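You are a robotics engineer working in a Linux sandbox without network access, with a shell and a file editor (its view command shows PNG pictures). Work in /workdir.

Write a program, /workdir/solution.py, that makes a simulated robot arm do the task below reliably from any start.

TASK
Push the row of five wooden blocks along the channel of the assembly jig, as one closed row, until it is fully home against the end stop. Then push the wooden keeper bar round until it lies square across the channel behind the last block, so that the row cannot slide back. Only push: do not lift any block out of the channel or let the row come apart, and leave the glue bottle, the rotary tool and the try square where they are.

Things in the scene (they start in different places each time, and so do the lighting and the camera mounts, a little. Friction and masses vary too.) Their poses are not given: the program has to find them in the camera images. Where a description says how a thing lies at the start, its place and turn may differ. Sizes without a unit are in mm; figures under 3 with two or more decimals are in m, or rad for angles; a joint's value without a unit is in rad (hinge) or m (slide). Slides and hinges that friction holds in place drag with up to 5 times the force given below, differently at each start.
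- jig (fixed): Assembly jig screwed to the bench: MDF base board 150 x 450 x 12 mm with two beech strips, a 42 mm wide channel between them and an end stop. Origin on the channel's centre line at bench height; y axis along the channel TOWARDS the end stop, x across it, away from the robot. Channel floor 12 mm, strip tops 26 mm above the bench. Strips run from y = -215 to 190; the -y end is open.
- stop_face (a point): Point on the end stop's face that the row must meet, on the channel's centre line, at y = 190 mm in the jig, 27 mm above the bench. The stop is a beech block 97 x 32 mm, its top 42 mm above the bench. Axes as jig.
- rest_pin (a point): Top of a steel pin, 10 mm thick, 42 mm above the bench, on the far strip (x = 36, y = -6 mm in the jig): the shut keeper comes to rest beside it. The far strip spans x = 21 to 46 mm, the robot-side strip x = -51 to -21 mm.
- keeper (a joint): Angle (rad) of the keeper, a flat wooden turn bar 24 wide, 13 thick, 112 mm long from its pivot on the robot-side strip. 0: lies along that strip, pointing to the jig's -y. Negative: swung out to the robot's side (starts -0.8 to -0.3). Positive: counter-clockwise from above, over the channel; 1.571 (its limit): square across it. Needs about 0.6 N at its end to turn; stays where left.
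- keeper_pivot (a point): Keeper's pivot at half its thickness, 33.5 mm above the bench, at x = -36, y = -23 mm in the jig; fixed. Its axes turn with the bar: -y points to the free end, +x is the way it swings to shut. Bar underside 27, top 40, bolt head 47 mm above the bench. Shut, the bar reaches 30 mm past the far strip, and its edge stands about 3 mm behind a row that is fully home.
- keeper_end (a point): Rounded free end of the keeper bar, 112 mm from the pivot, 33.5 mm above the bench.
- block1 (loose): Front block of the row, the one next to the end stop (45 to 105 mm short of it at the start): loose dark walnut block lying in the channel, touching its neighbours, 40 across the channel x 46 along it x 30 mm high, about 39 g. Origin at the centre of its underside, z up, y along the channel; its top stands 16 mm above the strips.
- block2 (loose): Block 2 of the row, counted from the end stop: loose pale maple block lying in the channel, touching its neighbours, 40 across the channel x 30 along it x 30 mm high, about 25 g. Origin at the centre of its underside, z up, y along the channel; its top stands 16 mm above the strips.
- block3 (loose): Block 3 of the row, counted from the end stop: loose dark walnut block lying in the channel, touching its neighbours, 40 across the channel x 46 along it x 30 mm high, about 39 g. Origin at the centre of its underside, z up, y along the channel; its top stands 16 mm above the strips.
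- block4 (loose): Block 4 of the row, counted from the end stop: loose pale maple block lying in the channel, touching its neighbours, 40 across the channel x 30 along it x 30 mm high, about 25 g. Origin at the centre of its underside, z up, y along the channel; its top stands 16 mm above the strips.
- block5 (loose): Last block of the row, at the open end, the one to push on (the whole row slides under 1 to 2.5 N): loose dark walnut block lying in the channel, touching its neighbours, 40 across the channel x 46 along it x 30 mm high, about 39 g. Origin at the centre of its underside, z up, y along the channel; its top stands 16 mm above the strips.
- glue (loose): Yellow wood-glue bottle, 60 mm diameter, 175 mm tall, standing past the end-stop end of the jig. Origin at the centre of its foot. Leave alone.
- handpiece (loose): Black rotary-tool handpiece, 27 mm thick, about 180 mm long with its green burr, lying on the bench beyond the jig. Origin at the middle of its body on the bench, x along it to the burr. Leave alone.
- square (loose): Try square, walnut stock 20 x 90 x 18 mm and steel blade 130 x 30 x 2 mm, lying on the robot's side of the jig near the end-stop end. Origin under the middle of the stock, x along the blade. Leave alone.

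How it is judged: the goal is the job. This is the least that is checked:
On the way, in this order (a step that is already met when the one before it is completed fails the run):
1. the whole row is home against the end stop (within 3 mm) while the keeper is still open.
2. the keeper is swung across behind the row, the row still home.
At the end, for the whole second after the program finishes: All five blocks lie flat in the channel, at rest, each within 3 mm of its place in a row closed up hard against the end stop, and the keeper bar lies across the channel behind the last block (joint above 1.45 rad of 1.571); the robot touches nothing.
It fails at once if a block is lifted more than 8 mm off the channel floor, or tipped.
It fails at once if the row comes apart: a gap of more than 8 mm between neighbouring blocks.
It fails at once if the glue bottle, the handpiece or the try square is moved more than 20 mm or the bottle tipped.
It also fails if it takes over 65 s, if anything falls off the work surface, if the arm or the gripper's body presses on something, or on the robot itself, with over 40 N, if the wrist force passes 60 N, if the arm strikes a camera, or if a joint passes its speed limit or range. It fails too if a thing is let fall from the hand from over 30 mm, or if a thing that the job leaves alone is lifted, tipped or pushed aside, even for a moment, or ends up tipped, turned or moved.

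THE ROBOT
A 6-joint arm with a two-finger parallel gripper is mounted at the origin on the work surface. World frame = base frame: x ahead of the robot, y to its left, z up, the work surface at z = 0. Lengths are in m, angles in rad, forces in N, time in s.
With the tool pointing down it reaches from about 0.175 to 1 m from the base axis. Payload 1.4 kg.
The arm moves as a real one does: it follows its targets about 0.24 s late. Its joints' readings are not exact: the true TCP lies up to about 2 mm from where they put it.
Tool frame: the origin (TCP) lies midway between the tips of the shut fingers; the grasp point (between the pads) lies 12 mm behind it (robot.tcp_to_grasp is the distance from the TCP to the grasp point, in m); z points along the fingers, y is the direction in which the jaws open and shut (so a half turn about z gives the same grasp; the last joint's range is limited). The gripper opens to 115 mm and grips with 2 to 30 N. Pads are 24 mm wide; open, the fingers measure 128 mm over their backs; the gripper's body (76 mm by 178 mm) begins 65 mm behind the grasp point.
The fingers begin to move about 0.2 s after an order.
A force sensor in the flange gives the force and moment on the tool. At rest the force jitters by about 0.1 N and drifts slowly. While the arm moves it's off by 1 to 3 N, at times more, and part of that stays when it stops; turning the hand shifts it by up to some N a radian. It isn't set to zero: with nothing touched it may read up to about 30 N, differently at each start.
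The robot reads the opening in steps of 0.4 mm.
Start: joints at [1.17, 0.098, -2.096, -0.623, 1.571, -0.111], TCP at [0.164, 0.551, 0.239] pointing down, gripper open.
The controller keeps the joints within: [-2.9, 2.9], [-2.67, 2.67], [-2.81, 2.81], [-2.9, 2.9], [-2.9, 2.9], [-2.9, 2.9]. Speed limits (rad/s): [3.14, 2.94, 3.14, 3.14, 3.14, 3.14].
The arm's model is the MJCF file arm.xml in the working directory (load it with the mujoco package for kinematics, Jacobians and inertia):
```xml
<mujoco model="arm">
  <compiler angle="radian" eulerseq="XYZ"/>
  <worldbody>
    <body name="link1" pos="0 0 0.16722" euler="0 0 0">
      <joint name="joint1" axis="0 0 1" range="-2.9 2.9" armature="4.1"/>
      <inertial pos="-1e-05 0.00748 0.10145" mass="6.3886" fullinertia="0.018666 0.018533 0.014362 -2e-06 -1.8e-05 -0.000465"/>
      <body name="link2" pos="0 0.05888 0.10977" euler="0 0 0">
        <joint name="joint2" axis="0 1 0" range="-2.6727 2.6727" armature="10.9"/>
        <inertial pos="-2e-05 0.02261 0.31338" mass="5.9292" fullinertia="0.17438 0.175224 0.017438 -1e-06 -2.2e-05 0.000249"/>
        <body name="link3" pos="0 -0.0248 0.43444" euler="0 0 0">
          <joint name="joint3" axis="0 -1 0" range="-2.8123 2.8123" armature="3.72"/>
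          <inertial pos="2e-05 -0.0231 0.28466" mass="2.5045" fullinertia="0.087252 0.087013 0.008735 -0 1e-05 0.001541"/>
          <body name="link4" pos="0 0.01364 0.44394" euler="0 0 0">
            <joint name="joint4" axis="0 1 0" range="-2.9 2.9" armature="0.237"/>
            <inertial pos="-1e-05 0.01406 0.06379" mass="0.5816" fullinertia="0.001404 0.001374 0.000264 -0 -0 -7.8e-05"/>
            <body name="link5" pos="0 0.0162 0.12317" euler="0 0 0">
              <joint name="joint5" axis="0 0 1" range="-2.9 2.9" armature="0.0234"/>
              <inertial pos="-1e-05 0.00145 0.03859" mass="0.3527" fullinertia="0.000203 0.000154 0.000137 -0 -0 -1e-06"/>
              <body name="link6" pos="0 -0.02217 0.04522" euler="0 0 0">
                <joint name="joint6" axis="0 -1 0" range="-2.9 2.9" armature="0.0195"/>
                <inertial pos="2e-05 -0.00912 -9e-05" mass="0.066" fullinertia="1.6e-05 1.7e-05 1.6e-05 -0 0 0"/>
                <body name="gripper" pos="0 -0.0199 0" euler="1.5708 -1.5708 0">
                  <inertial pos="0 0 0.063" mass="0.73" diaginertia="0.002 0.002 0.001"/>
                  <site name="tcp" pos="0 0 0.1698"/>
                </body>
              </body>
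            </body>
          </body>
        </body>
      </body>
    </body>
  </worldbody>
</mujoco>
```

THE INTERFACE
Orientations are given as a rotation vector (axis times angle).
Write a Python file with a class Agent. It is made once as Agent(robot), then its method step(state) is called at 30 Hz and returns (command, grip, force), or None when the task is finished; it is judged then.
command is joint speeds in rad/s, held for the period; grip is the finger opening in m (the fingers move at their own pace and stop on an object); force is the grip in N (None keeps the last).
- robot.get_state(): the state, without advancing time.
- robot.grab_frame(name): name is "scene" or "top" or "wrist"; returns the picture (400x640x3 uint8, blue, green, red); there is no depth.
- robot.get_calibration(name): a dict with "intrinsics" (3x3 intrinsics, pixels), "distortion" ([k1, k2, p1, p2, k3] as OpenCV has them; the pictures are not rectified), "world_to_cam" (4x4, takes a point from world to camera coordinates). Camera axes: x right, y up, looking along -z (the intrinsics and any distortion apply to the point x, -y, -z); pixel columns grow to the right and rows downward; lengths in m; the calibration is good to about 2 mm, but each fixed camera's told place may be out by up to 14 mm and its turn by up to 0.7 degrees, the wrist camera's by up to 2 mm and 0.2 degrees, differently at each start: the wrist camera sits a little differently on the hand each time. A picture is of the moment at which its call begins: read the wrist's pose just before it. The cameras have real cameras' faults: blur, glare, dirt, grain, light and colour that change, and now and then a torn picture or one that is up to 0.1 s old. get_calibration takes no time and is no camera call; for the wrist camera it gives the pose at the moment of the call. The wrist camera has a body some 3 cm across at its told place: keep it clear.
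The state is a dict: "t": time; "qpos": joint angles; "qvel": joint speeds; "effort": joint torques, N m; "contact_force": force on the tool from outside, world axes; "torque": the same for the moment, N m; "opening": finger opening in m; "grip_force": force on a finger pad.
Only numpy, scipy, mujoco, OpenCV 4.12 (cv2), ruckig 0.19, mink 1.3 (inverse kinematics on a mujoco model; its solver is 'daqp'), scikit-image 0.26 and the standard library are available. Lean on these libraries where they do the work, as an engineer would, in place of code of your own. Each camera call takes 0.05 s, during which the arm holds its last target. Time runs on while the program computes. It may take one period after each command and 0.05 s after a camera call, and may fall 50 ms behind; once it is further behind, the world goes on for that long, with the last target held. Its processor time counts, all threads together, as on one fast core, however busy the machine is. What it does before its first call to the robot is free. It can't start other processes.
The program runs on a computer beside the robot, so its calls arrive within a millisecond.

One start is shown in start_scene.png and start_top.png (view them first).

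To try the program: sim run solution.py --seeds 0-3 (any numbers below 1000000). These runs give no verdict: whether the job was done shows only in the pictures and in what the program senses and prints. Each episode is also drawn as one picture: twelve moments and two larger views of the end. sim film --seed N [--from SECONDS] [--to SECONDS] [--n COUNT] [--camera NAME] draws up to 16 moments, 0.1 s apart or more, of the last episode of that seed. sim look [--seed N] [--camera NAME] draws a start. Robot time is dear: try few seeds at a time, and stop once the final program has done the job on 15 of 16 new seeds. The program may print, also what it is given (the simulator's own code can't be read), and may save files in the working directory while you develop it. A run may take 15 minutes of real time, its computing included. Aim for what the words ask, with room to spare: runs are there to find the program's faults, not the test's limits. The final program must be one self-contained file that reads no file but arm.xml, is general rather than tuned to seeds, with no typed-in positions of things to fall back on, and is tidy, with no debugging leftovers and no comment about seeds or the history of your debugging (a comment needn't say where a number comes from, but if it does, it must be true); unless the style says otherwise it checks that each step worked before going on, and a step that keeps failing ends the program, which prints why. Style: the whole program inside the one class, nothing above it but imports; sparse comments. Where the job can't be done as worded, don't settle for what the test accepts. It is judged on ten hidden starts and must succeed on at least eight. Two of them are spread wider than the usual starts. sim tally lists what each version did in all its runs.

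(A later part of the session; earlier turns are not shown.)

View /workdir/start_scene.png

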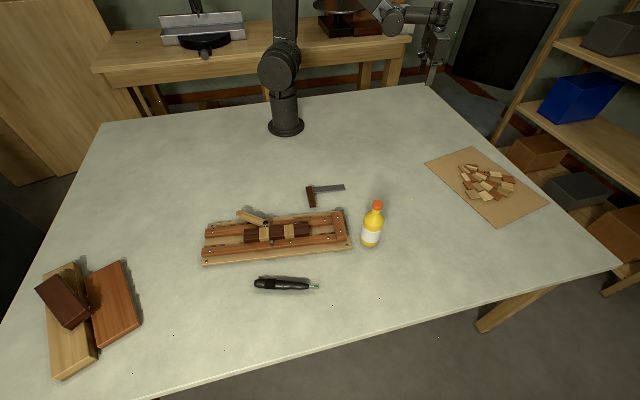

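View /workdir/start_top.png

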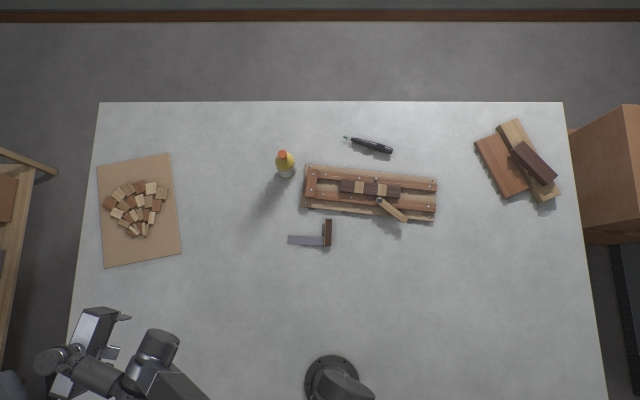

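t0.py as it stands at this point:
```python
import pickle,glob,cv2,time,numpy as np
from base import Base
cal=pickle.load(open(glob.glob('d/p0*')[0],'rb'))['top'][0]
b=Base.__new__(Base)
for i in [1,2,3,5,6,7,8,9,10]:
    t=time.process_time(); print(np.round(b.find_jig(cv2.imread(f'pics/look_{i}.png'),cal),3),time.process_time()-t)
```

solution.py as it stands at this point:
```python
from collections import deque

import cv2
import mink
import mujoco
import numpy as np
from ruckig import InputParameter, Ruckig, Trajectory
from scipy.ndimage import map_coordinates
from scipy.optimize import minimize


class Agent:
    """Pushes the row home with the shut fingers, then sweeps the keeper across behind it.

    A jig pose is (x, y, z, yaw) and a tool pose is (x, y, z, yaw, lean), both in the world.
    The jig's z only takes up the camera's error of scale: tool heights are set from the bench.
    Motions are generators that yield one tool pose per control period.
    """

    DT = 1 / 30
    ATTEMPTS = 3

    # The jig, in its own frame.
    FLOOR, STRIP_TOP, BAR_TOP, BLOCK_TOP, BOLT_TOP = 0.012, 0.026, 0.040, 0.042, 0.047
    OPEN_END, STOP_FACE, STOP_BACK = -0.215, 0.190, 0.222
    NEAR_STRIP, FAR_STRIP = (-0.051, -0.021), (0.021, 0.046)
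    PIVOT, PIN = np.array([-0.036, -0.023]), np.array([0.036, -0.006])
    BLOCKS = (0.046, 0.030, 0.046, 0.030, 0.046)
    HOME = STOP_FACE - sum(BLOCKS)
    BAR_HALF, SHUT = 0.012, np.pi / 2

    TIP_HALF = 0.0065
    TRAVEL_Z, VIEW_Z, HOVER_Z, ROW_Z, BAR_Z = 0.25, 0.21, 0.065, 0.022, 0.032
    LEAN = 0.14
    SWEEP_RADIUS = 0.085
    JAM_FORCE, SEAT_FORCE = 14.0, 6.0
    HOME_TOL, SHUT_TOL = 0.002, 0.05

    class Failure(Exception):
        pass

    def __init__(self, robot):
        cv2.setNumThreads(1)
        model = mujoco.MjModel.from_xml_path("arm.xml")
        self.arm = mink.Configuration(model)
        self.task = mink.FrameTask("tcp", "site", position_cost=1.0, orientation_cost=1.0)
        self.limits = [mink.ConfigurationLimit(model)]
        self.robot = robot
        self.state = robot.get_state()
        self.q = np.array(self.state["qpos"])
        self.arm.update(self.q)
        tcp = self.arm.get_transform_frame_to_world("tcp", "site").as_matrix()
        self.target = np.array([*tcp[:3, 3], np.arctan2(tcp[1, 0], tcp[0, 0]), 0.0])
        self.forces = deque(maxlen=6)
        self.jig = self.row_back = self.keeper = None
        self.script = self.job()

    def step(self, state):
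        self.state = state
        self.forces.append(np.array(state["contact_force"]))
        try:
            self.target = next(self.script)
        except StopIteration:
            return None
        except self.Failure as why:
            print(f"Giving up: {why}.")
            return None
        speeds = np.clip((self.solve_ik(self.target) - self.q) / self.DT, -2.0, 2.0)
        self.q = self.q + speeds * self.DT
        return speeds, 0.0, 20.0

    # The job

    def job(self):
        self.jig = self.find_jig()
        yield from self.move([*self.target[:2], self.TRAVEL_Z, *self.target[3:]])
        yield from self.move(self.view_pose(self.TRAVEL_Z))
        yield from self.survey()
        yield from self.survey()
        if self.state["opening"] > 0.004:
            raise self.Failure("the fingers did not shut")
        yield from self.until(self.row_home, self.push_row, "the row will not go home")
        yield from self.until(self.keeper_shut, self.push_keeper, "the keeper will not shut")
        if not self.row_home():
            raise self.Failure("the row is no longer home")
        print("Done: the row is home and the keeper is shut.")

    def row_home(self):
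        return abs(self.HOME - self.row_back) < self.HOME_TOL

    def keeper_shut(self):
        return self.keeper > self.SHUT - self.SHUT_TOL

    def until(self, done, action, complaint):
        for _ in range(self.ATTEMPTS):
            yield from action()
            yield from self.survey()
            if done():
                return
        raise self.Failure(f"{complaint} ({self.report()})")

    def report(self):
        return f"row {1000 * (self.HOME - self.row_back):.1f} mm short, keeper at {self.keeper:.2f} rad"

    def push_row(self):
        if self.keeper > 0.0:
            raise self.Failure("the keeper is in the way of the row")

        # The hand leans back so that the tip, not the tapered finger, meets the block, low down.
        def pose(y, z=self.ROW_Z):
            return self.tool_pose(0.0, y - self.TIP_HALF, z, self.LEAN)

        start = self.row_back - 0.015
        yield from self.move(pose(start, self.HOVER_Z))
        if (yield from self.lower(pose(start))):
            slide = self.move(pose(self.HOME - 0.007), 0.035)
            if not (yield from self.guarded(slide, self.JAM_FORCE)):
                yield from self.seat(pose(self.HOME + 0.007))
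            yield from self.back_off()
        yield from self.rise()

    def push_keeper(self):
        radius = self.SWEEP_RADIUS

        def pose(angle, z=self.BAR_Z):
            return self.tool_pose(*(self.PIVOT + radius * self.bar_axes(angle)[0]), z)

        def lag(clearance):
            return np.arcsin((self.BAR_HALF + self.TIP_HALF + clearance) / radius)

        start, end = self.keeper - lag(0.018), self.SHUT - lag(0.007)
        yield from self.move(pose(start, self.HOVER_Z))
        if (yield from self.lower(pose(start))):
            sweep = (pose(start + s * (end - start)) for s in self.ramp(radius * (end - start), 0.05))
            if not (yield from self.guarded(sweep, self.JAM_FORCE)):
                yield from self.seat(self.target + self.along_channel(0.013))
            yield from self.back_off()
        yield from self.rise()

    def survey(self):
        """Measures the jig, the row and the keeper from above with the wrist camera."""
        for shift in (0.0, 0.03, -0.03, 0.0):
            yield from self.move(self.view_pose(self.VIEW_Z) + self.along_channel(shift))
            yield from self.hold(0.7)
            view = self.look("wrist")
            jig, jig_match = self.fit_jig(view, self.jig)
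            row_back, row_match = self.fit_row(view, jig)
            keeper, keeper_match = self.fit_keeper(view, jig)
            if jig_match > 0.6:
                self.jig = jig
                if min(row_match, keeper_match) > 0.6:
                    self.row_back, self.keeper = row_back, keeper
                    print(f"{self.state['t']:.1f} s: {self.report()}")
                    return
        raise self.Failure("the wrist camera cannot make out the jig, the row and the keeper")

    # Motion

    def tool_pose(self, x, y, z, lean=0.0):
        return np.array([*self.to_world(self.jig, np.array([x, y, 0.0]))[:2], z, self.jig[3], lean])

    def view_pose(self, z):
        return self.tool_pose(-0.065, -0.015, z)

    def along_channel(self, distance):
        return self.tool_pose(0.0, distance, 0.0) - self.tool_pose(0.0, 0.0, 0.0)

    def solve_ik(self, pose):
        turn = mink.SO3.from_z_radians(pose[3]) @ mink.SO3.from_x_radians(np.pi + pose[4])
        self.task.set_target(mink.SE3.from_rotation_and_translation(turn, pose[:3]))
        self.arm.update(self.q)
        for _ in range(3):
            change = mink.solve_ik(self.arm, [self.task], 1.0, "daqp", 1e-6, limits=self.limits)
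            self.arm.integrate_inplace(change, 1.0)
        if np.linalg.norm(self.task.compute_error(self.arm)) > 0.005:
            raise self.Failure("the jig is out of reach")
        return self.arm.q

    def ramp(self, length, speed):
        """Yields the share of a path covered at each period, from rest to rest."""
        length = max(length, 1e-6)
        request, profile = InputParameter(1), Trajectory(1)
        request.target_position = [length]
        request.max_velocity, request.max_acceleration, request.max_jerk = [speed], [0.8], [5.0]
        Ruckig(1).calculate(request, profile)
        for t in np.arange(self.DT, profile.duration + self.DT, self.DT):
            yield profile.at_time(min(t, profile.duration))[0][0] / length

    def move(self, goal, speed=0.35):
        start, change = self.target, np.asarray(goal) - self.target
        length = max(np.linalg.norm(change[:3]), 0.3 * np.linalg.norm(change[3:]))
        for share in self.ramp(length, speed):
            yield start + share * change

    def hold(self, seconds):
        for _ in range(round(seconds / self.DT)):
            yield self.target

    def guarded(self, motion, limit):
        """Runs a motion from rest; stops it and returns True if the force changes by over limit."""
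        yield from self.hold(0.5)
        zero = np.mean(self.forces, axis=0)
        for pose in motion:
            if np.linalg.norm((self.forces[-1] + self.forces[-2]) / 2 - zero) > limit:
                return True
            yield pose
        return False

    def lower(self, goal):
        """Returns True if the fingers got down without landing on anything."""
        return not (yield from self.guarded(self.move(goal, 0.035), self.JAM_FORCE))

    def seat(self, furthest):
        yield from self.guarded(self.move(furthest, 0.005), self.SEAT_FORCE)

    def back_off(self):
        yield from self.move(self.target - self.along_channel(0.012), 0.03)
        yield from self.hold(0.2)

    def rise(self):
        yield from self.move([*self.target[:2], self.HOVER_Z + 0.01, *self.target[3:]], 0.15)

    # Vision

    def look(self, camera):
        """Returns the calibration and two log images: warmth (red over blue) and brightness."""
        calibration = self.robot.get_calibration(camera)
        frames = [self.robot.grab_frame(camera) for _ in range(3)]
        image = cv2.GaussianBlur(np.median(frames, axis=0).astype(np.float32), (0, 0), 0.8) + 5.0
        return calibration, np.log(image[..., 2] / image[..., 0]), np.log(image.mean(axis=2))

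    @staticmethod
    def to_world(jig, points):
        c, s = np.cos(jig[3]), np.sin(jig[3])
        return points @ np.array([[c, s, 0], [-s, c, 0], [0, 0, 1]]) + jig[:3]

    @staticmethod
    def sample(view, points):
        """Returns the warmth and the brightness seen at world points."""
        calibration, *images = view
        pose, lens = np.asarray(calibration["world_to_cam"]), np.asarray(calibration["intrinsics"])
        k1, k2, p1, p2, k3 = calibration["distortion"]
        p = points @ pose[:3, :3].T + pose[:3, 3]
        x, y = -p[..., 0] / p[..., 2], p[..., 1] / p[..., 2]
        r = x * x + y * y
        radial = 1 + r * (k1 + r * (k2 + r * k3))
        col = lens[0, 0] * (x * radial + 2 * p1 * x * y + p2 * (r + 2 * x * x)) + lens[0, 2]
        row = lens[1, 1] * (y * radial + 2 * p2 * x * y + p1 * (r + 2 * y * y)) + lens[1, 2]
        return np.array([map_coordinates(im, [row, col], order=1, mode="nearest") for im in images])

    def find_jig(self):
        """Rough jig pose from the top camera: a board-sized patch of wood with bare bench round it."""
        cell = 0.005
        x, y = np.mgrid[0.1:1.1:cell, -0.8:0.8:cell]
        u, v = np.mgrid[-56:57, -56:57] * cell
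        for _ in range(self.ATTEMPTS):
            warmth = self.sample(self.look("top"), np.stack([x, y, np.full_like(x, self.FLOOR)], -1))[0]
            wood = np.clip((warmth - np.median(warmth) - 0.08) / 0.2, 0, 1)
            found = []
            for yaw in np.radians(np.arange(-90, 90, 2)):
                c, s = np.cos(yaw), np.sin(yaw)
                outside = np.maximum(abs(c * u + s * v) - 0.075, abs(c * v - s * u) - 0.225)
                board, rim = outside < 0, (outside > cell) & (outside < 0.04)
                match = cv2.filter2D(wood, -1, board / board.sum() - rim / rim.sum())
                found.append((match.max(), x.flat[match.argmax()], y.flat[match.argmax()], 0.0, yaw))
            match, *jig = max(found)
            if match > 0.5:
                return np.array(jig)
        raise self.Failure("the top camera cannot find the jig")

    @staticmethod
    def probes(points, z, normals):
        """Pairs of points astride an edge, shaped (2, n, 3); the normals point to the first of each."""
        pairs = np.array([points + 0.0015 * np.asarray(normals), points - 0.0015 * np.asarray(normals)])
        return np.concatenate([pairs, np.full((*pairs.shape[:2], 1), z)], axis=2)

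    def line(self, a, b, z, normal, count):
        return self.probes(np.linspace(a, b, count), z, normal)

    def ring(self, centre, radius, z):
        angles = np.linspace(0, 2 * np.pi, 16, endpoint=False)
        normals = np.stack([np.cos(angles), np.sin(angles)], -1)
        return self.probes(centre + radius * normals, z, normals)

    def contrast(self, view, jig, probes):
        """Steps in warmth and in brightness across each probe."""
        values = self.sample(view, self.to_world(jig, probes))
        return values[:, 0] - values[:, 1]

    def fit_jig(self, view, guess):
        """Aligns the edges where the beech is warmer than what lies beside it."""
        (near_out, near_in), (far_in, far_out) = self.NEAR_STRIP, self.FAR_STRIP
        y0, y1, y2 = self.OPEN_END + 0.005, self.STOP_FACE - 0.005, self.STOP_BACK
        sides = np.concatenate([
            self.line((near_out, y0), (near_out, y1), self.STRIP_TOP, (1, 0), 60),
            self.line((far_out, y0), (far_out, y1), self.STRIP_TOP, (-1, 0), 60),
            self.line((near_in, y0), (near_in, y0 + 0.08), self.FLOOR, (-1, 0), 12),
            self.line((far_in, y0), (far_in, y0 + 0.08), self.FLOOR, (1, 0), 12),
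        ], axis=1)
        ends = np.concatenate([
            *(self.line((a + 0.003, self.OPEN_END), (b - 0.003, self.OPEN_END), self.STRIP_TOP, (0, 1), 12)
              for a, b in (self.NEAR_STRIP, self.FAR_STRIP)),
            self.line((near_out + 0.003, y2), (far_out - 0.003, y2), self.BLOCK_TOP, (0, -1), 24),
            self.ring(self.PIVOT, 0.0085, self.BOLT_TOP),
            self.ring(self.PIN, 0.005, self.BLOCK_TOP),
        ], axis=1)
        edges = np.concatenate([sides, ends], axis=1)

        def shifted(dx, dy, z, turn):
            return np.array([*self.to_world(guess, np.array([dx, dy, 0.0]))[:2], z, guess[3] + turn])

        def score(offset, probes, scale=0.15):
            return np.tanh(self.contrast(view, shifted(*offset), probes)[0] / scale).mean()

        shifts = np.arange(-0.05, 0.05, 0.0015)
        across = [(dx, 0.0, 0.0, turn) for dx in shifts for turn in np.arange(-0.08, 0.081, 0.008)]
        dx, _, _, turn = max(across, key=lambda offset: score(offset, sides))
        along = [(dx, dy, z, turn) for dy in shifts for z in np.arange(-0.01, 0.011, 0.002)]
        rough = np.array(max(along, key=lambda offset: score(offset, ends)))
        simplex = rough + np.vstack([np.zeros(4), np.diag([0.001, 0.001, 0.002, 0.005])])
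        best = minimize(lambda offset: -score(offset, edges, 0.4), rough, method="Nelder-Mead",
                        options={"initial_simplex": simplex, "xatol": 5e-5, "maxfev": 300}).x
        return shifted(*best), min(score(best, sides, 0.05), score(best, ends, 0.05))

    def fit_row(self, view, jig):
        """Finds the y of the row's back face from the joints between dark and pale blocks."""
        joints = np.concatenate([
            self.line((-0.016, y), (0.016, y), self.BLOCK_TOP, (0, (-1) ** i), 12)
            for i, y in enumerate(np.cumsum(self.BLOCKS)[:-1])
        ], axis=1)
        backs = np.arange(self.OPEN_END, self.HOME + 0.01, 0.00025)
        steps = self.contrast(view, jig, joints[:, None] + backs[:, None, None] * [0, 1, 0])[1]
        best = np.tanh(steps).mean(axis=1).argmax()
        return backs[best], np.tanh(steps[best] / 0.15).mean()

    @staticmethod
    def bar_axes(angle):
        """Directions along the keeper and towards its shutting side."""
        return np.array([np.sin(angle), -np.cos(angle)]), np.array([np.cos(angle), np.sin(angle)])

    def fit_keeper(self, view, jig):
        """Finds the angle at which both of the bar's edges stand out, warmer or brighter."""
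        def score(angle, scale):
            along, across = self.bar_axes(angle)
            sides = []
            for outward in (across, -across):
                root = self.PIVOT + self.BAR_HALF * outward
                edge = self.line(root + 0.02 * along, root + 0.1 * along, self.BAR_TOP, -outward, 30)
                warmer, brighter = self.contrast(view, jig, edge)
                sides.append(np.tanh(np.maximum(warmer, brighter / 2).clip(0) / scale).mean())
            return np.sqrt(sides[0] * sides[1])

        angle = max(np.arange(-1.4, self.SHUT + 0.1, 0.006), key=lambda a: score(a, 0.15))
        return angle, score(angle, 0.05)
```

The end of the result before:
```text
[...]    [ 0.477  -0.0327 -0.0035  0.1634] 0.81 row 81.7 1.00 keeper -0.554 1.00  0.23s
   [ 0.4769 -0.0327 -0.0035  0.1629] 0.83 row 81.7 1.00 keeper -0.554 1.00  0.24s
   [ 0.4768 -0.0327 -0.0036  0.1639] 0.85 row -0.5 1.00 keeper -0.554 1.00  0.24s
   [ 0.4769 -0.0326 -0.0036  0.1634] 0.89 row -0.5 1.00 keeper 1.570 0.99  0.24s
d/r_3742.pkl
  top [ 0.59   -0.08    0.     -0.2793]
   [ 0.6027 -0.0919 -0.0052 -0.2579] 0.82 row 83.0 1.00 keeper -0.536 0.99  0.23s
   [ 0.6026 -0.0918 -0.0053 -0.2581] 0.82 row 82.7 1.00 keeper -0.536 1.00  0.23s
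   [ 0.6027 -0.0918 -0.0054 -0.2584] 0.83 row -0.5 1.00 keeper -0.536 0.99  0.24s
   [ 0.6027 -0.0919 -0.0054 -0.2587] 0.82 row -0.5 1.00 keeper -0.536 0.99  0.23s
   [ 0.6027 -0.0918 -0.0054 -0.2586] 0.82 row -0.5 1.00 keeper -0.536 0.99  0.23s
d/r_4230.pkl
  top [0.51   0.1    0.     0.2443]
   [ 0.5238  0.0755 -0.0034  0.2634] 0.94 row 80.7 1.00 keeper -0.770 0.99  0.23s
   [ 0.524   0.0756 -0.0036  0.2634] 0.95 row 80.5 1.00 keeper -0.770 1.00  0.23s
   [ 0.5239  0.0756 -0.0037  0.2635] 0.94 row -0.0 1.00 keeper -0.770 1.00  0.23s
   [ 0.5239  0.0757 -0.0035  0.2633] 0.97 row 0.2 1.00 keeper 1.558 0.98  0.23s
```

```bash
cd /workdir; sed -i 's/0.065, 0.022, 0.032/0.065, 0.022, 0.031/' solution.py; cat > t4.py <<'E'
import pickle,glob,cv2,numpy as np,time,sys
from solution import Agent
cv2.setNumThreads(1)
a=Agent.__new__(Agent); rng=np.random.default_rng(0)
class R:
    def get_calibration(s,n): return s.c
    def grab_frame(s,n): s.i=(s.i+1)%3; return np.clip(s.g(s.f[s.i].astype(np.float32)),0,255).astype(np.uint8)
a.robot=R(); a.robot.i=0
G={'none':lambda f:f,'dark':lambda f:f*.35+rng.normal(0,4,f.shape),'haze':lambda f:f*.55+90,'blur':lambda f:cv2.GaussianBlur(f,(0,0),2.),'bright':lambda f:f*1.5,'tint':lambda f:f*[1.2,1,.8]}
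for f in sorted(glob.glob('d/r_*')):
    print(f); V=pickle.load(open(f,'rb'))['views']
    for n,g in G.items():
        a.robot.g=g; a.robot.c,a.robot.f=V[0][1:3]
        try: j0=a.find_jig()
        except Exception as e: print(n,e); continue
        o='%7s'%n
        for i in (1,-1):
            a.robot.c,a.robot.f=V[i][1:3]; v=a.look('wrist'); j,m=a.fit_jig(v,j0); r=a.fit_row(v,j); k=a.fit_keeper(v,j)
            o+=' | %s %.2f row %.1f %.2f k %.3f %.2f'%(j.round(4),m,1000*(a.HOME-r[0]),r[1],*k)
        print(o)
    a.robot.g=G['none']; v=a.look('wrist')
    print('  wrong guesses',[round(float(a.fit_jig(v,j+d)[1]),2) for d in ([.08,0,0,0],[-.08,0,0,0],[0,.08,0,0],[0,-.08,0,0],[0,0,0,.2])])
E
python t4.py
```

```text
d/r_0757.pkl
   none | [ 0.6713 -0.0013 -0.0019 -0.0807] 0.88 row 67.2 1.00 k -0.296 1.00 | [ 0.6711 -0.0013 -0.0017 -0.0812] 0.95 row -0.3 1.00 k 1.582 1.00
   dark | [ 0.6717 -0.0014 -0.0018 -0.0814] 0.83 row 67.2 1.00 k -0.302 1.00 | [ 0.6712 -0.0014 -0.0014 -0.0813] 0.89 row -0.3 1.00 k 1.582 0.99
haze the top camera cannot find the jig
   blur | [ 0.6716 -0.0012 -0.0022 -0.0818] 0.86 row 67.5 0.99 k -0.302 1.00 | [ 0.6716 -0.0011 -0.0021 -0.0829] 0.91 row -0.3 0.99 k 1.570 0.97
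 bright | [ 0.6712 -0.0013 -0.0019 -0.0808] 0.88 row 67.2 1.00 k -0.296 1.00 | [ 0.6711 -0.0013 -0.0018 -0.0814] 0.95 row -0.3 1.00 k 1.582 1.00
   tint | [ 0.6712 -0.0013 -0.0018 -0.0808] 0.88 row 67.2 1.00 k -0.296 1.00 | [ 0.6711 -0.0013 -0.0017 -0.0813] 0.94 row -0.3 1.00 k 1.582 1.00
  wrong guesses [0.24, 0.18, 0.18, 0.16, 0.26]
d/r_1360.pkl
   none | [ 0.507   0.0159 -0.0027  0.1589] 0.85 row 50.5 1.00 k -0.728 1.00 | [ 0.5072  0.0159 -0.003   0.1593] 0.87 row -0.3 1.00 k 1.570 0.99
   dark | [ 0.5069  0.0159 -0.0025  0.1587] 0.76 row 50.5 1.00 k -0.728 0.99 | [ 0.5076  0.016  -0.003   0.1573] 0.79 row -0.3 1.00 k 1.570 0.98
haze the top camera cannot find the jig
   blur | [ 0.507   0.0159 -0.0032  0.1589] 0.80 row 50.5 0.99 k -0.722 0.98 | [ 0.5072  0.016  -0.0034  0.1596] 0.80 row -0.3 0.99 k 1.570 0.96
 bright | [ 0.507   0.0159 -0.0027  0.1587] 0.85 row 50.5 1.00 k -0.728 1.00 | [ 0.5072  0.0159 -0.003   0.1594] 0.87 row -0.3 1.00 k 1.570 0.99
   tint | [ 0.507   0.0159 -0.0027  0.1585] 0.85 row 50.5 1.00 k -0.728 1.00 | [ 0.5071  0.0159 -0.0029  0.1589] 0.87 row -0.3 1.00 k 1.570 0.99
  wrong guesses [0.2, 0.3, 0.06, 0.17, 0.15]
d/r_3289.pkl
   none | [ 0.477  -0.0327 -0.0035  0.1634] 0.81 row 81.7 1.00 k -0.554 1.00 | [ 0.4769 -0.0326 -0.0036  0.1634] 0.89 row -0.5 1.00 k 1.570 0.99
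   dark | [ 0.4985 -0.0256 -0.0087  0.1697] 0.48 row 85.2 0.58 k -0.788 0.70 | [ 0.477  -0.0326 -0.0035  0.1639] 0.75 row -0.5 1.00 k 1.570 0.99
haze the top camera cannot find the jig
   blur | [ 0.4771 -0.0326 -0.0043  0.1638] 0.78 row 82.0 0.99 k -0.554 0.99 | [ 0.477  -0.0325 -0.0044  0.1637] 0.82 row -0.8 0.99 k 1.570 0.96
 bright | [ 0.477  -0.0327 -0.0034  0.1632] 0.80 row 81.7 1.00 k -0.554 1.00 | [ 0.4768 -0.0326 -0.0036  0.1632] 0.89 row -0.5 1.00 k 1.570 0.98
   tint | [ 0.477  -0.0327 -0.0034  0.163 ] 0.78 row 81.7 1.00 k -0.554 1.00 | [ 0.4768 -0.0326 -0.0036  0.1629] 0.88 row -0.5 1.00 k 1.570 0.99
  wrong guesses [0.28, 0.22, 0.15, 0.15, 0.29]
d/r_3742.pkl
   none | [ 0.6027 -0.0919 -0.0052 -0.2579] 0.82 row 83.0 1.00 k -0.536 0.99 | [ 0.6027 -0.0918 -0.0054 -0.2587] 0.82 row -0.5 1.00 k -0.536 0.99
   dark | [ 0.603  -0.0919 -0.0056 -0.2583] 0.67 row 83.0 1.00 k -0.536 0.99 | [ 0.6027 -0.092  -0.0055 -0.2597] 0.72 row -0.5 1.00 k -0.536 0.99
haze the top camera cannot find the jig
   blur | [ 0.6032 -0.092  -0.006  -0.2583] 0.76 row 83.0 0.99 k -0.542 0.99 | [ 0.603  -0.0919 -0.0062 -0.2592] 0.78 row -0.5 0.99 k -0.536 0.98
 bright | [ 0.6027 -0.0918 -0.005  -0.258 ] 0.82 row 83.0 1.00 k -0.536 0.99 | [ 0.6026 -0.0918 -0.0052 -0.2582] 0.82 row -0.3 1.00 k -0.536 0.99
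   tint | [ 0.6026 -0.0918 -0.0051 -0.258 ] 0.80 row 83.0 1.00 k -0.536 0.99 | [ 0.6025 -0.0918 -0.0052 -0.258 ] 0.81 row -0.5 1.00 k -0.536 0.99
  wrong guesses [0.18, 0.28, 0.27, 0.06, 0.37]
d/r_4230.pkl
   none | [ 0.5238  0.0755 -0.0034  0.2634] 0.94 row 80.7 1.00 k -0.770 0.99 | [ 0.5239  0.0757 -0.0035  0.2633] 0.97 row 0.2 1.00 k 1.558 0.98
   dark | [ 0.5241  0.0754 -0.0035  0.262 ] 0.92 row 80.7 1.00 k -0.770 0.99 | [ 0.5239  0.0758 -0.0035  0.2643] 0.90 row 0.2 1.00 k 1.558 0.96
haze the top camera cannot find the jig
   blur | [ 0.5237  0.0756 -0.0039  0.2634] 0.93 row 80.7 1.00 k -0.770 0.98 | [ 0.5239  0.0758 -0.0039  0.2635] 0.93 row 0.2 1.00 k 1.558 0.92
 bright | [ 0.5238  0.0755 -0.0034  0.2634] 0.94 row 80.7 1.00 k -0.770 0.99 | [ 0.5239  0.0757 -0.0035  0.2634] 0.97 row 0.2 1.00 k 1.558 0.98
   tint | [ 0.5238  0.0755 -0.0034  0.2634] 0.94 row 80.7 1.00 k -0.770 0.99 | [ 0.5239  0.0757 -0.0035  0.2635] 0.97 row 0.2 1.00 k 1.558 0.98
  wrong guesses [0.29, 0.27, 0.37, 0.14, 0.28]
```

```bash
cd /workdir; python - <<'E'
s=open('solution.py').read()
def rep(a,b):
    global s
    assert s.count(a)==1,a
    s=s.replace(a,b)
rep('''            wood = np.clip((warmth - np.median(warmth) - 0.08) / 0.2, 0, 1)
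''','''            bench, timber = np.percentile(warmth, [50, 97])
            wood = np.interp(warmth, bench + (timber - bench) * np.array([0.15, 0.5]), [0, 1])
''')
a=s.index("        across = [(dx, 0.0, 0.0"); b=s.index("        simplex =")
s=s[:a]+'''        turns, heights = np.arange(-0.08, 0.081, 0.008), np.arange(-0.01, 0.011, 0.002)
        table = np.array([[score((dx, 0.0, 0.0, turn), sides) for turn in turns] for dx in shifts])
        candidates = []
        for i, j in peak_local_max(table, min_distance=3, num_peaks=4, exclude_border=False):
            offsets = ((shifts[i], dy, z, turns[j]) for dy in shifts for z in heights)
            candidates.append(max(offsets, key=lambda offset: score(offset, ends)))
        rough = np.array(max(candidates, key=lambda offset: score(offset, edges), default=np.zeros(4)))
'''+s[b:]
rep("from scipy.optimize import minimize\n","from scipy.optimize import minimize\nfrom skimage.feature import peak_local_max\n")
rep("if jig_match > 0.6:","if jig_match > 0.55:")
open('solution.py','w').write(s)
E
python t4.py | grep -E "dark|haze|wrong|none"; cat > t5.py <<'E'
import pickle,glob,cv2,numpy as np
src=open('solution.py').read().replace("            if match > 0.5:","            print(round(match,2),end=' ')\n            if match > 0.5:"); exec(src)
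cal=pickle.load(open(glob.glob('d/p0*')[0],'rb'))['top'][0]
a=Agent.__new__(Agent)
class R:
    def get_calibration(s,n): return cal
    def grab_frame(s,n): return s.f
a.robot=R()
for f in ['start_top.png']+[f'pics/look_{i}.png' for i in [1,2,3,5,6,7,8,9,10]]:
    a.robot.f=cv2.imread(f); print(a.find_jig().round(3),end=' without jig: ')
    a.robot.f[130:275,215:450]=np.median(a.robot.f[280:330,250:500],axis=(0,1))
    try: print(a.find_jig().round(3))
    except Exception as e: print(e)
E
python t5.py
```

```text
   none | [ 0.6713 -0.0013 -0.0019 -0.0807] 0.88 row 67.2 1.00 k -0.296 1.00 | [ 0.6711 -0.0013 -0.0017 -0.0812] 0.95 row -0.3 1.00 k 1.582 1.00
   dark | [ 0.6717 -0.0014 -0.0018 -0.0814] 0.83 row 67.2 1.00 k -0.302 1.00 | [ 0.6712 -0.0014 -0.0014 -0.0813] 0.89 row -0.3 1.00 k 1.582 0.99
   haze | [ 0.6724 -0.0014 -0.0019 -0.0811] 0.72 row 67.2 0.94 k -0.314 0.97 | [ 0.6721 -0.0013 -0.0018 -0.0809] 0.77 row -0.3 0.94 k 1.570 0.94
  wrong guesses [0.24, 0.18, 0.18, 0.16, 0.25]
   none | [ 0.507   0.0159 -0.0027  0.1589] 0.85 row 50.5 1.00 k -0.728 1.00 | [ 0.5072  0.0159 -0.003   0.1593] 0.87 row -0.3 1.00 k 1.570 0.99
   dark | [ 0.5069  0.0159 -0.0025  0.1587] 0.76 row 50.5 1.00 k -0.728 0.99 | [ 0.5076  0.016  -0.003   0.1573] 0.79 row -0.3 1.00 k 1.570 0.98
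   haze | [ 0.5074  0.016  -0.0028  0.1596] 0.61 row 50.5 0.92 k -0.734 0.95 | [ 0.5076  0.0159 -0.0029  0.1597] 0.60 row -0.3 0.92 k 1.564 0.89
  wrong guesses [0.2, 0.3, 0.06, 0.17, 0.15]
   none | [ 0.477  -0.0327 -0.0035  0.1634] 0.81 row 81.7 1.00 k -0.554 1.00 | [ 0.4769 -0.0326 -0.0036  0.1634] 0.89 row -0.5 1.00 k 1.570 0.99
   dark | [ 0.4772 -0.0327 -0.0034  0.1663] 0.73 row 81.7 1.00 k -0.566 1.00 | [ 0.477  -0.0326 -0.0035  0.1639] 0.75 row -0.5 1.00 k 1.570 0.99
   haze | [ 0.4778 -0.0326 -0.0036  0.1653] 0.60 row 82.0 0.94 k -0.566 0.97 | [ 0.4778 -0.0325 -0.0038  0.1651] 0.61 row -0.5 0.95 k 1.570 0.91
  wrong guesses [0.28, 0.22, 0.15, 0.15, 0.29]
   none | [ 0.6027 -0.0919 -0.0052 -0.2579] 0.82 row 83.0 1.00 k -0.536 0.99 | [ 0.6027 -0.0918 -0.0054 -0.2587] 0.82 row -0.5 1.00 k -0.536 0.99
   dark | [ 0.603  -0.0919 -0.0056 -0.2583] 0.67 row 83.0 1.00 k -0.536 0.99 | [ 0.6027 -0.092  -0.0055 -0.2597] 0.72 row -0.5 1.00 k -0.536 0.99
   haze | [ 0.6037 -0.0922 -0.0055 -0.2566] 0.71 row 82.7 0.92 k -0.548 0.95 | [ 0.6037 -0.0921 -0.0056 -0.2578] 0.70 row -0.5 0.92 k -0.548 0.95
  wrong guesses [0.18, 0.28, 0.27, 0.06, 0.37]
   none | [ 0.5238  0.0755 -0.0034  0.2634] 0.94 row 80.7 1.00 k -0.770 0.99 | [ 0.5239  0.0757 -0.0035  0.2633] 0.97 row 0.2 1.00 k 1.558 0.98
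   dark | [ 0.5241  0.0754 -0.0035  0.262 ] 0.92 row 80.7 1.00 k -0.770 0.99 | [ 0.5239  0.0758 -0.0035  0.2643] 0.90 row 0.2 1.00 k 1.558 0.96
   haze | [ 0.5239  0.0754 -0.0033  0.2626] 0.66 row 80.7 0.92 k -0.770 0.91 | [ 0.524   0.0756 -0.0033  0.263 ] 0.65 row -0.0 0.92 k 1.558 0.84
  wrong guesses [0.29, 0.27, 0.37, 0.14, 0.28]
0.96 [ 0.58  -0.12   0.    -0.175] without jig: 0.53 [ 0.535  0.605  0.    -1.431]
0.95 [0.51  0.1   0.    0.244] without jig: 0.53 [ 0.52   0.615  0.    -1.361]
0.96 [ 0.555  0.     0.    -0.314] without jig: 0.6 [0.695 0.795 0.    0.   ]
0.94 [ 0.63  -0.11   0.    -0.035] without jig: 0.54 [ 0.64   0.6    0.    -1.431]
0.95 [ 0.57  -0.075  0.    -0.384] without jig: 0.53 [ 0.66   0.605  0.    -1.501]
0.99 [ 0.56   0.085  0.    -0.175] without jig: 0.58 [0.685 0.795 0.    0.   ]
0.98 [ 0.655  0.03   0.    -0.14 ] without jig: 0.59 [0.68  0.795 0.    0.   ]
0.97 [ 0.61   0.03   0.    -0.314] without jig: 0.54 [ 0.67   0.605  0.    -1.536]
0.95 [0.465 0.015 0.    0.105] without jig: 0.59 [0.705 0.795 0.    0.   ]
0.94 [0.49  0.045 0.    0.175] without jig: 0.54 [ 0.525  0.615  0.    -1.361]
```

```bash
cd /workdir; sed -i 's/if match > 0.5:/if match > 0.65:/' solution.py; cat solution.py | sed -n 1,20p; sim run solution.py --seeds 100-107
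```

```text
from collections import deque

import cv2
import mink
import mujoco
import numpy as np
from ruckig import InputParameter, Ruckig, Trajectory
from scipy.ndimage import map_coordinates
from scipy.optimize import minimize
from skimage.feature import peak_local_max


class Agent:
    """Pushes the row home with the shut fingers, then sweeps the keeper across behind it.

    A jig pose is (x, y, z, yaw) and a tool pose is (x, y, z, yaw, lean), both in the world.
    The jig's z only takes up the camera's error of scale: tool heights are set from the bench.
    Motions are generators that yield one tool pose per control period.
    """

seed 100: ran (34.62 s, 1.73 s of it while the program computed)
  peaks (forces smoothed over 0.04 s; joint_speed as a share of its limit): {'wrist_N': 8.4, 'joint_speed': 0.25}
  printed:
    4.8 s: row 69.2 mm short, keeper at -0.76 rad
    6.4 s: row 69.0 mm short, keeper at -0.76 rad
    18.9 s: row -0.8 mm short, keeper at -0.76 rad
    32.8 s: row -0.8 mm short, keeper at 1.58 rad
    Done: the row is home and the keeper is shut.
seed 101: ran (33.67 s, 1.66 s of it while the program computed)
  peaks (forces smoothed over 0.04 s; joint_speed as a share of its limit): {'wrist_N': 9.09, 'joint_speed': 0.3}
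  printed:
    5.1 s: row 50.0 mm short, keeper at -0.52 rad
    6.7 s: row 50.0 mm short, keeper at -0.52 rad
    18.4 s: row -0.0 mm short, keeper at -0.52 rad
    31.9 s: row -0.0 mm short, keeper at 1.57 rad
    Done: the row is home and the keeper is shut.
seed 102: ran (34.19 s, 1.71 s of it while the program computed)
  peaks (forces smoothed over 0.04 s; joint_speed as a share of its limit): {'wrist_N': 8.24, 'joint_speed': 0.34}
  printed:
    4.8 s: row 77.2 mm short, keeper at -0.39 rad
    6.6 s: row 77.2 mm short, keeper at -0.39 rad
    19.1 s: row -0.8 mm short, keeper at -0.39 rad
    32.4 s: row -0.8 mm short, keeper at 1.58 rad
    Done: the row is home and the keeper is shut.
seed 103: ran (35.88 s, 1.56 s of it while the program computed)
  peaks (forces smoothed over 0.04 s; joint_speed as a share of its limit): {'wrist_N': 9.5, 'joint_speed': 0.33}
  printed:
    5.0 s: row 99.7 mm short, keeper at -0.72 rad
    6.8 s: row 99.5 mm short, keeper at -0.72 rad
    20.1 s: row -0.3 mm short, keeper at -0.72 rad
    34.1 s: row -0.3 mm short, keeper at 1.56 rad
    Done: the row is home and the keeper is shut.
seed 104: ran (33.7 s, 1.58 s of it while the program computed)
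  peaks (forces smoothed over 0.04 s; joint_speed as a share of its limit): {'wrist_N': 8.23, 'joint_speed': 0.27}
  printed:
    4.6 s: row 59.7 mm short, keeper at -0.53 rad
    6.4 s: row 59.7 mm short, keeper at -0.52 rad
    18.4 s: row -0.8 mm short, keeper at -0.52 rad
    31.9 s: row -0.8 mm short, keeper at 1.58 rad
    Done: the row is home and the keeper is shut.
seed 105: ran (35.61 s, 1.76 s of it while the program computed)
  peaks (forces smoothed over 0.04 s; joint_speed as a share of its limit): {'wrist_N': 8.32, 'joint_speed': 0.32}
  printed:
    4.7 s: row 93.2 mm short, keeper at -0.63 rad
    6.5 s: row 93.0 mm short, keeper at -0.63 rad
    19.8 s: row -0.5 mm short, keeper at -0.63 rad
    33.8 s: row -0.5 mm short, keeper at 1.58 rad
    Done: the row is home and the keeper is shut.
seed 106: ran (34.32 s, 1.73 s of it while the program computed)
  peaks (forces smoothed over 0.04 s; joint_speed as a share of its limit): {'wrist_N': 8.55, 'joint_speed': 0.3}
  printed:
    4.7 s: row 97.5 mm short, keeper at -0.34 rad
    6.2 s: row 97.5 mm short, keeper at -0.33 rad
    19.3 s: row -0.3 mm short, keeper at -0.33 rad
    32.5 s: row -0.0 mm short, keeper at 1.56 rad
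    Done: the row is home and the keeper is shut.
seed 107: ran (34.68 s, 1.77 s of it while the program computed)
  peaks (forces smoothed over 0.04 s; joint_speed as a share of its limit): {'wrist_N': 8.72, 'joint_speed': 0.27}
  printed:
    5.0 s: row 101.0 mm short, keeper at -0.29 rad
    6.6 s: row 101.0 mm short, keeper at -0.29 rad
    19.8 s: row -0.5 mm short, keeper at -0.28 rad
    32.8 s: row -0.5 mm short, keeper at 1.57 rad
    Done: the row is home and the keeper is shut.
seed 100 drawn, picture: /workdir/pics/film_18_100.png
seed 101 drawn, picture: /workdir/pics/film_18_101.png
seed 102 drawn, picture: /workdir/pics/film_18_102.png
seed 103 drawn, picture: /workdir/pics/film_18_103.png
seed 104 drawn, picture: /workdir/pics/film_18_104.png
seed 105 drawn, picture: /workdir/pics/film_18_105.png
seed 106 drawn, picture: /workdir/pics/film_18_106.png
seed 107 drawn, picture: /workdir/pics/film_18_107.png
8 run
```

```bash
cd /workdir; python -c "
import cv2,numpy as np
I=[cv2.imread(f'pics/film_18_{s}.png')[675:] for s in range(100,108)]
I=[np.hstack([i[:300,:600],i[100:400,700:1050]]) for i in I]
cv2.imwrite('m.png',np.vstack([np.hstack(I[i:i+2]) for i in range(0,8,2)]))"; sim film --seed 103 --from 10 --to 32 --n 16 --camera wrist
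```

View /workdir/m.png

```text
picture: /workdir/pics/part_0_103.png
```

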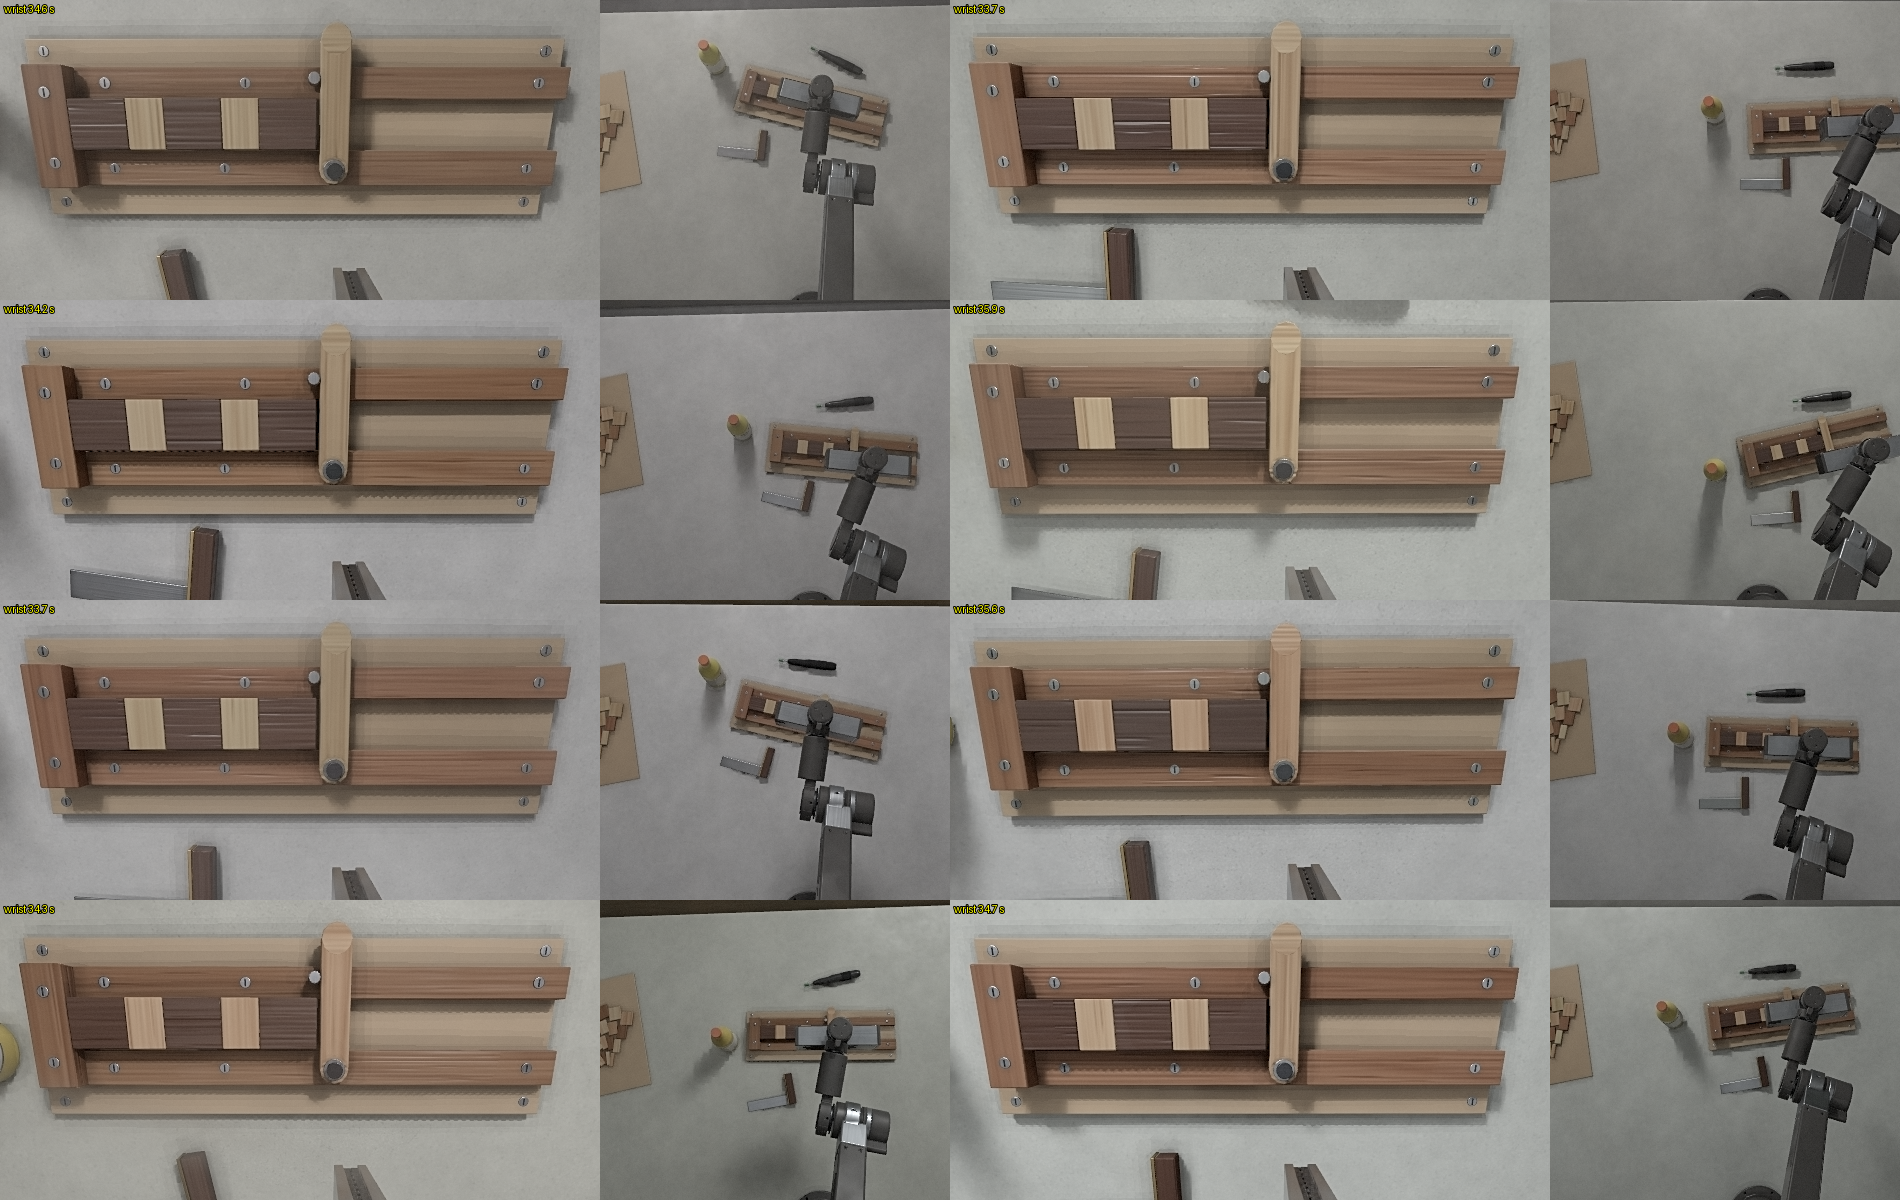

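View /workdir/pics/part_0_103.png

```bash
cd /workdir; cat > t6.py <<'E'
import numpy as np,itertools
from solution import Agent
class R:
    def get_state(s): return {'qpos':[1.17,0.098,-2.096,-0.623,1.571,-0.111],'t':0,'opening':0,'contact_force':[0,0,0]}
class A(Agent):
    def find_jig(s): return s.J
    def survey(s):
        yield from s.move(s.view_pose(s.VIEW_Z)); s.n+=1
        s.row_back=-.14 if s.n<3 else s.HOME; s.keeper=-1. if s.n<4 else 1.57
for x,y,w in itertools.product((.38,.78),(-.28,.25),(-.7,.7)):
    a=A(R()); a.J=np.array([x,y,0,w]); a.n=0; Q=[];V=[]
    while (r:=a.step(R().get_state())) is not None: Q.append(a.q);V.append(r[0])
    print(x,y,w,np.abs(Q).max(0).round(2),np.abs(V).max().round(2))
E
python t6.py
```

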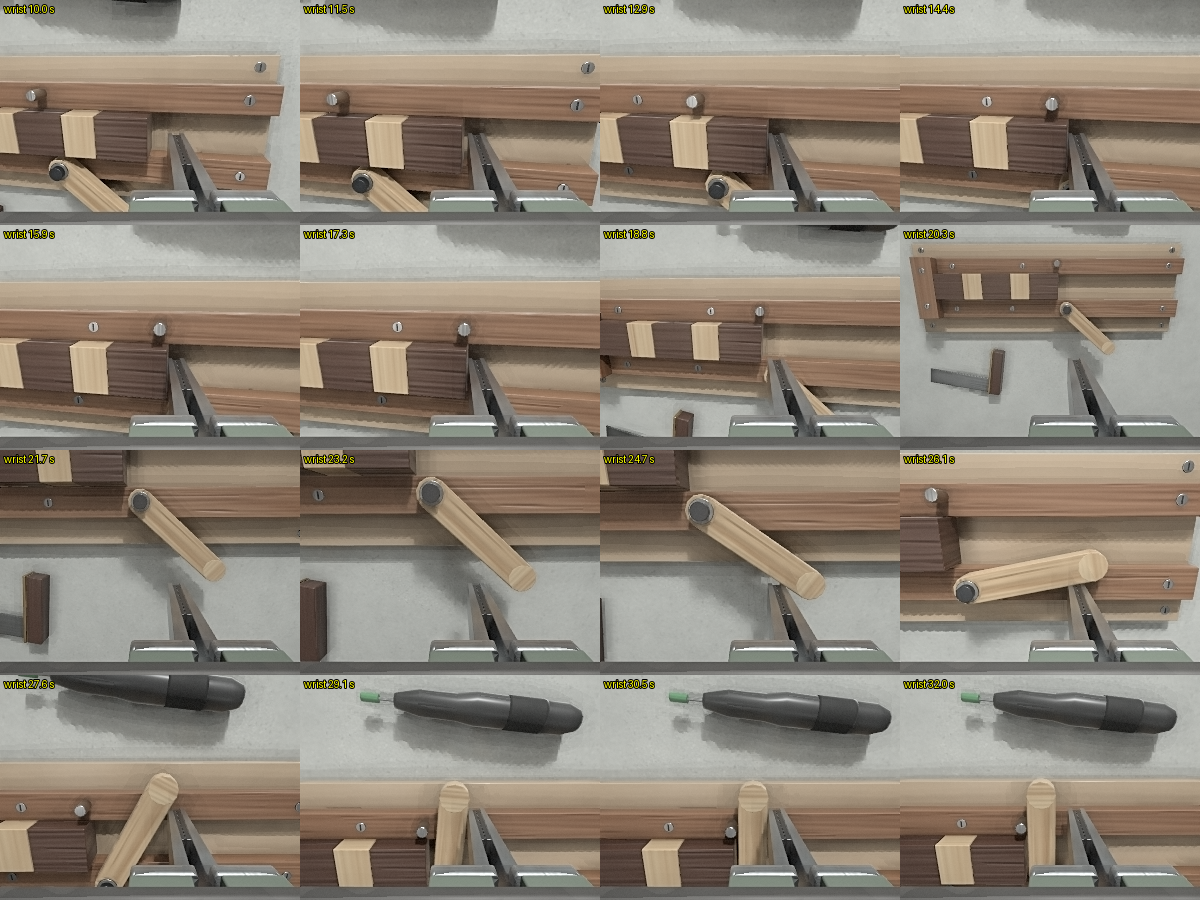

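```text
Done: the row is home and the keeper is shut.
0.38 -0.28 -0.7 [1.17 0.92 2.74 1.5  1.71 0.46] 1.33
Done: the row is home and the keeper is shut.
0.38 -0.28 0.7 [1.17 0.92 2.67 1.27 1.58 1.72] 1.32
Traceback (most recent call last):
  File "/workdir/t6.py", line 12, in <module>
    while (r:=a.step(R().get_state())) is not None: Q.append(a.q);V.append(r[0])
              ~~~~~~^^^^^^^^^^^^^^^^^
  File "/workdir/solution.py", line 69, in step
    speeds = np.clip((self.solve_ik(self.target) - self.q) / self.DT, -2.0, 2.0)
                      ~~~~~~~~~~~~~^^^^^^^^^^^^^
  File "/workdir/solution.py", line 177, in solve_ik
    raise self.Failure("the jig is out of reach")
solution.Agent.Failure: the jig is out of reach
```

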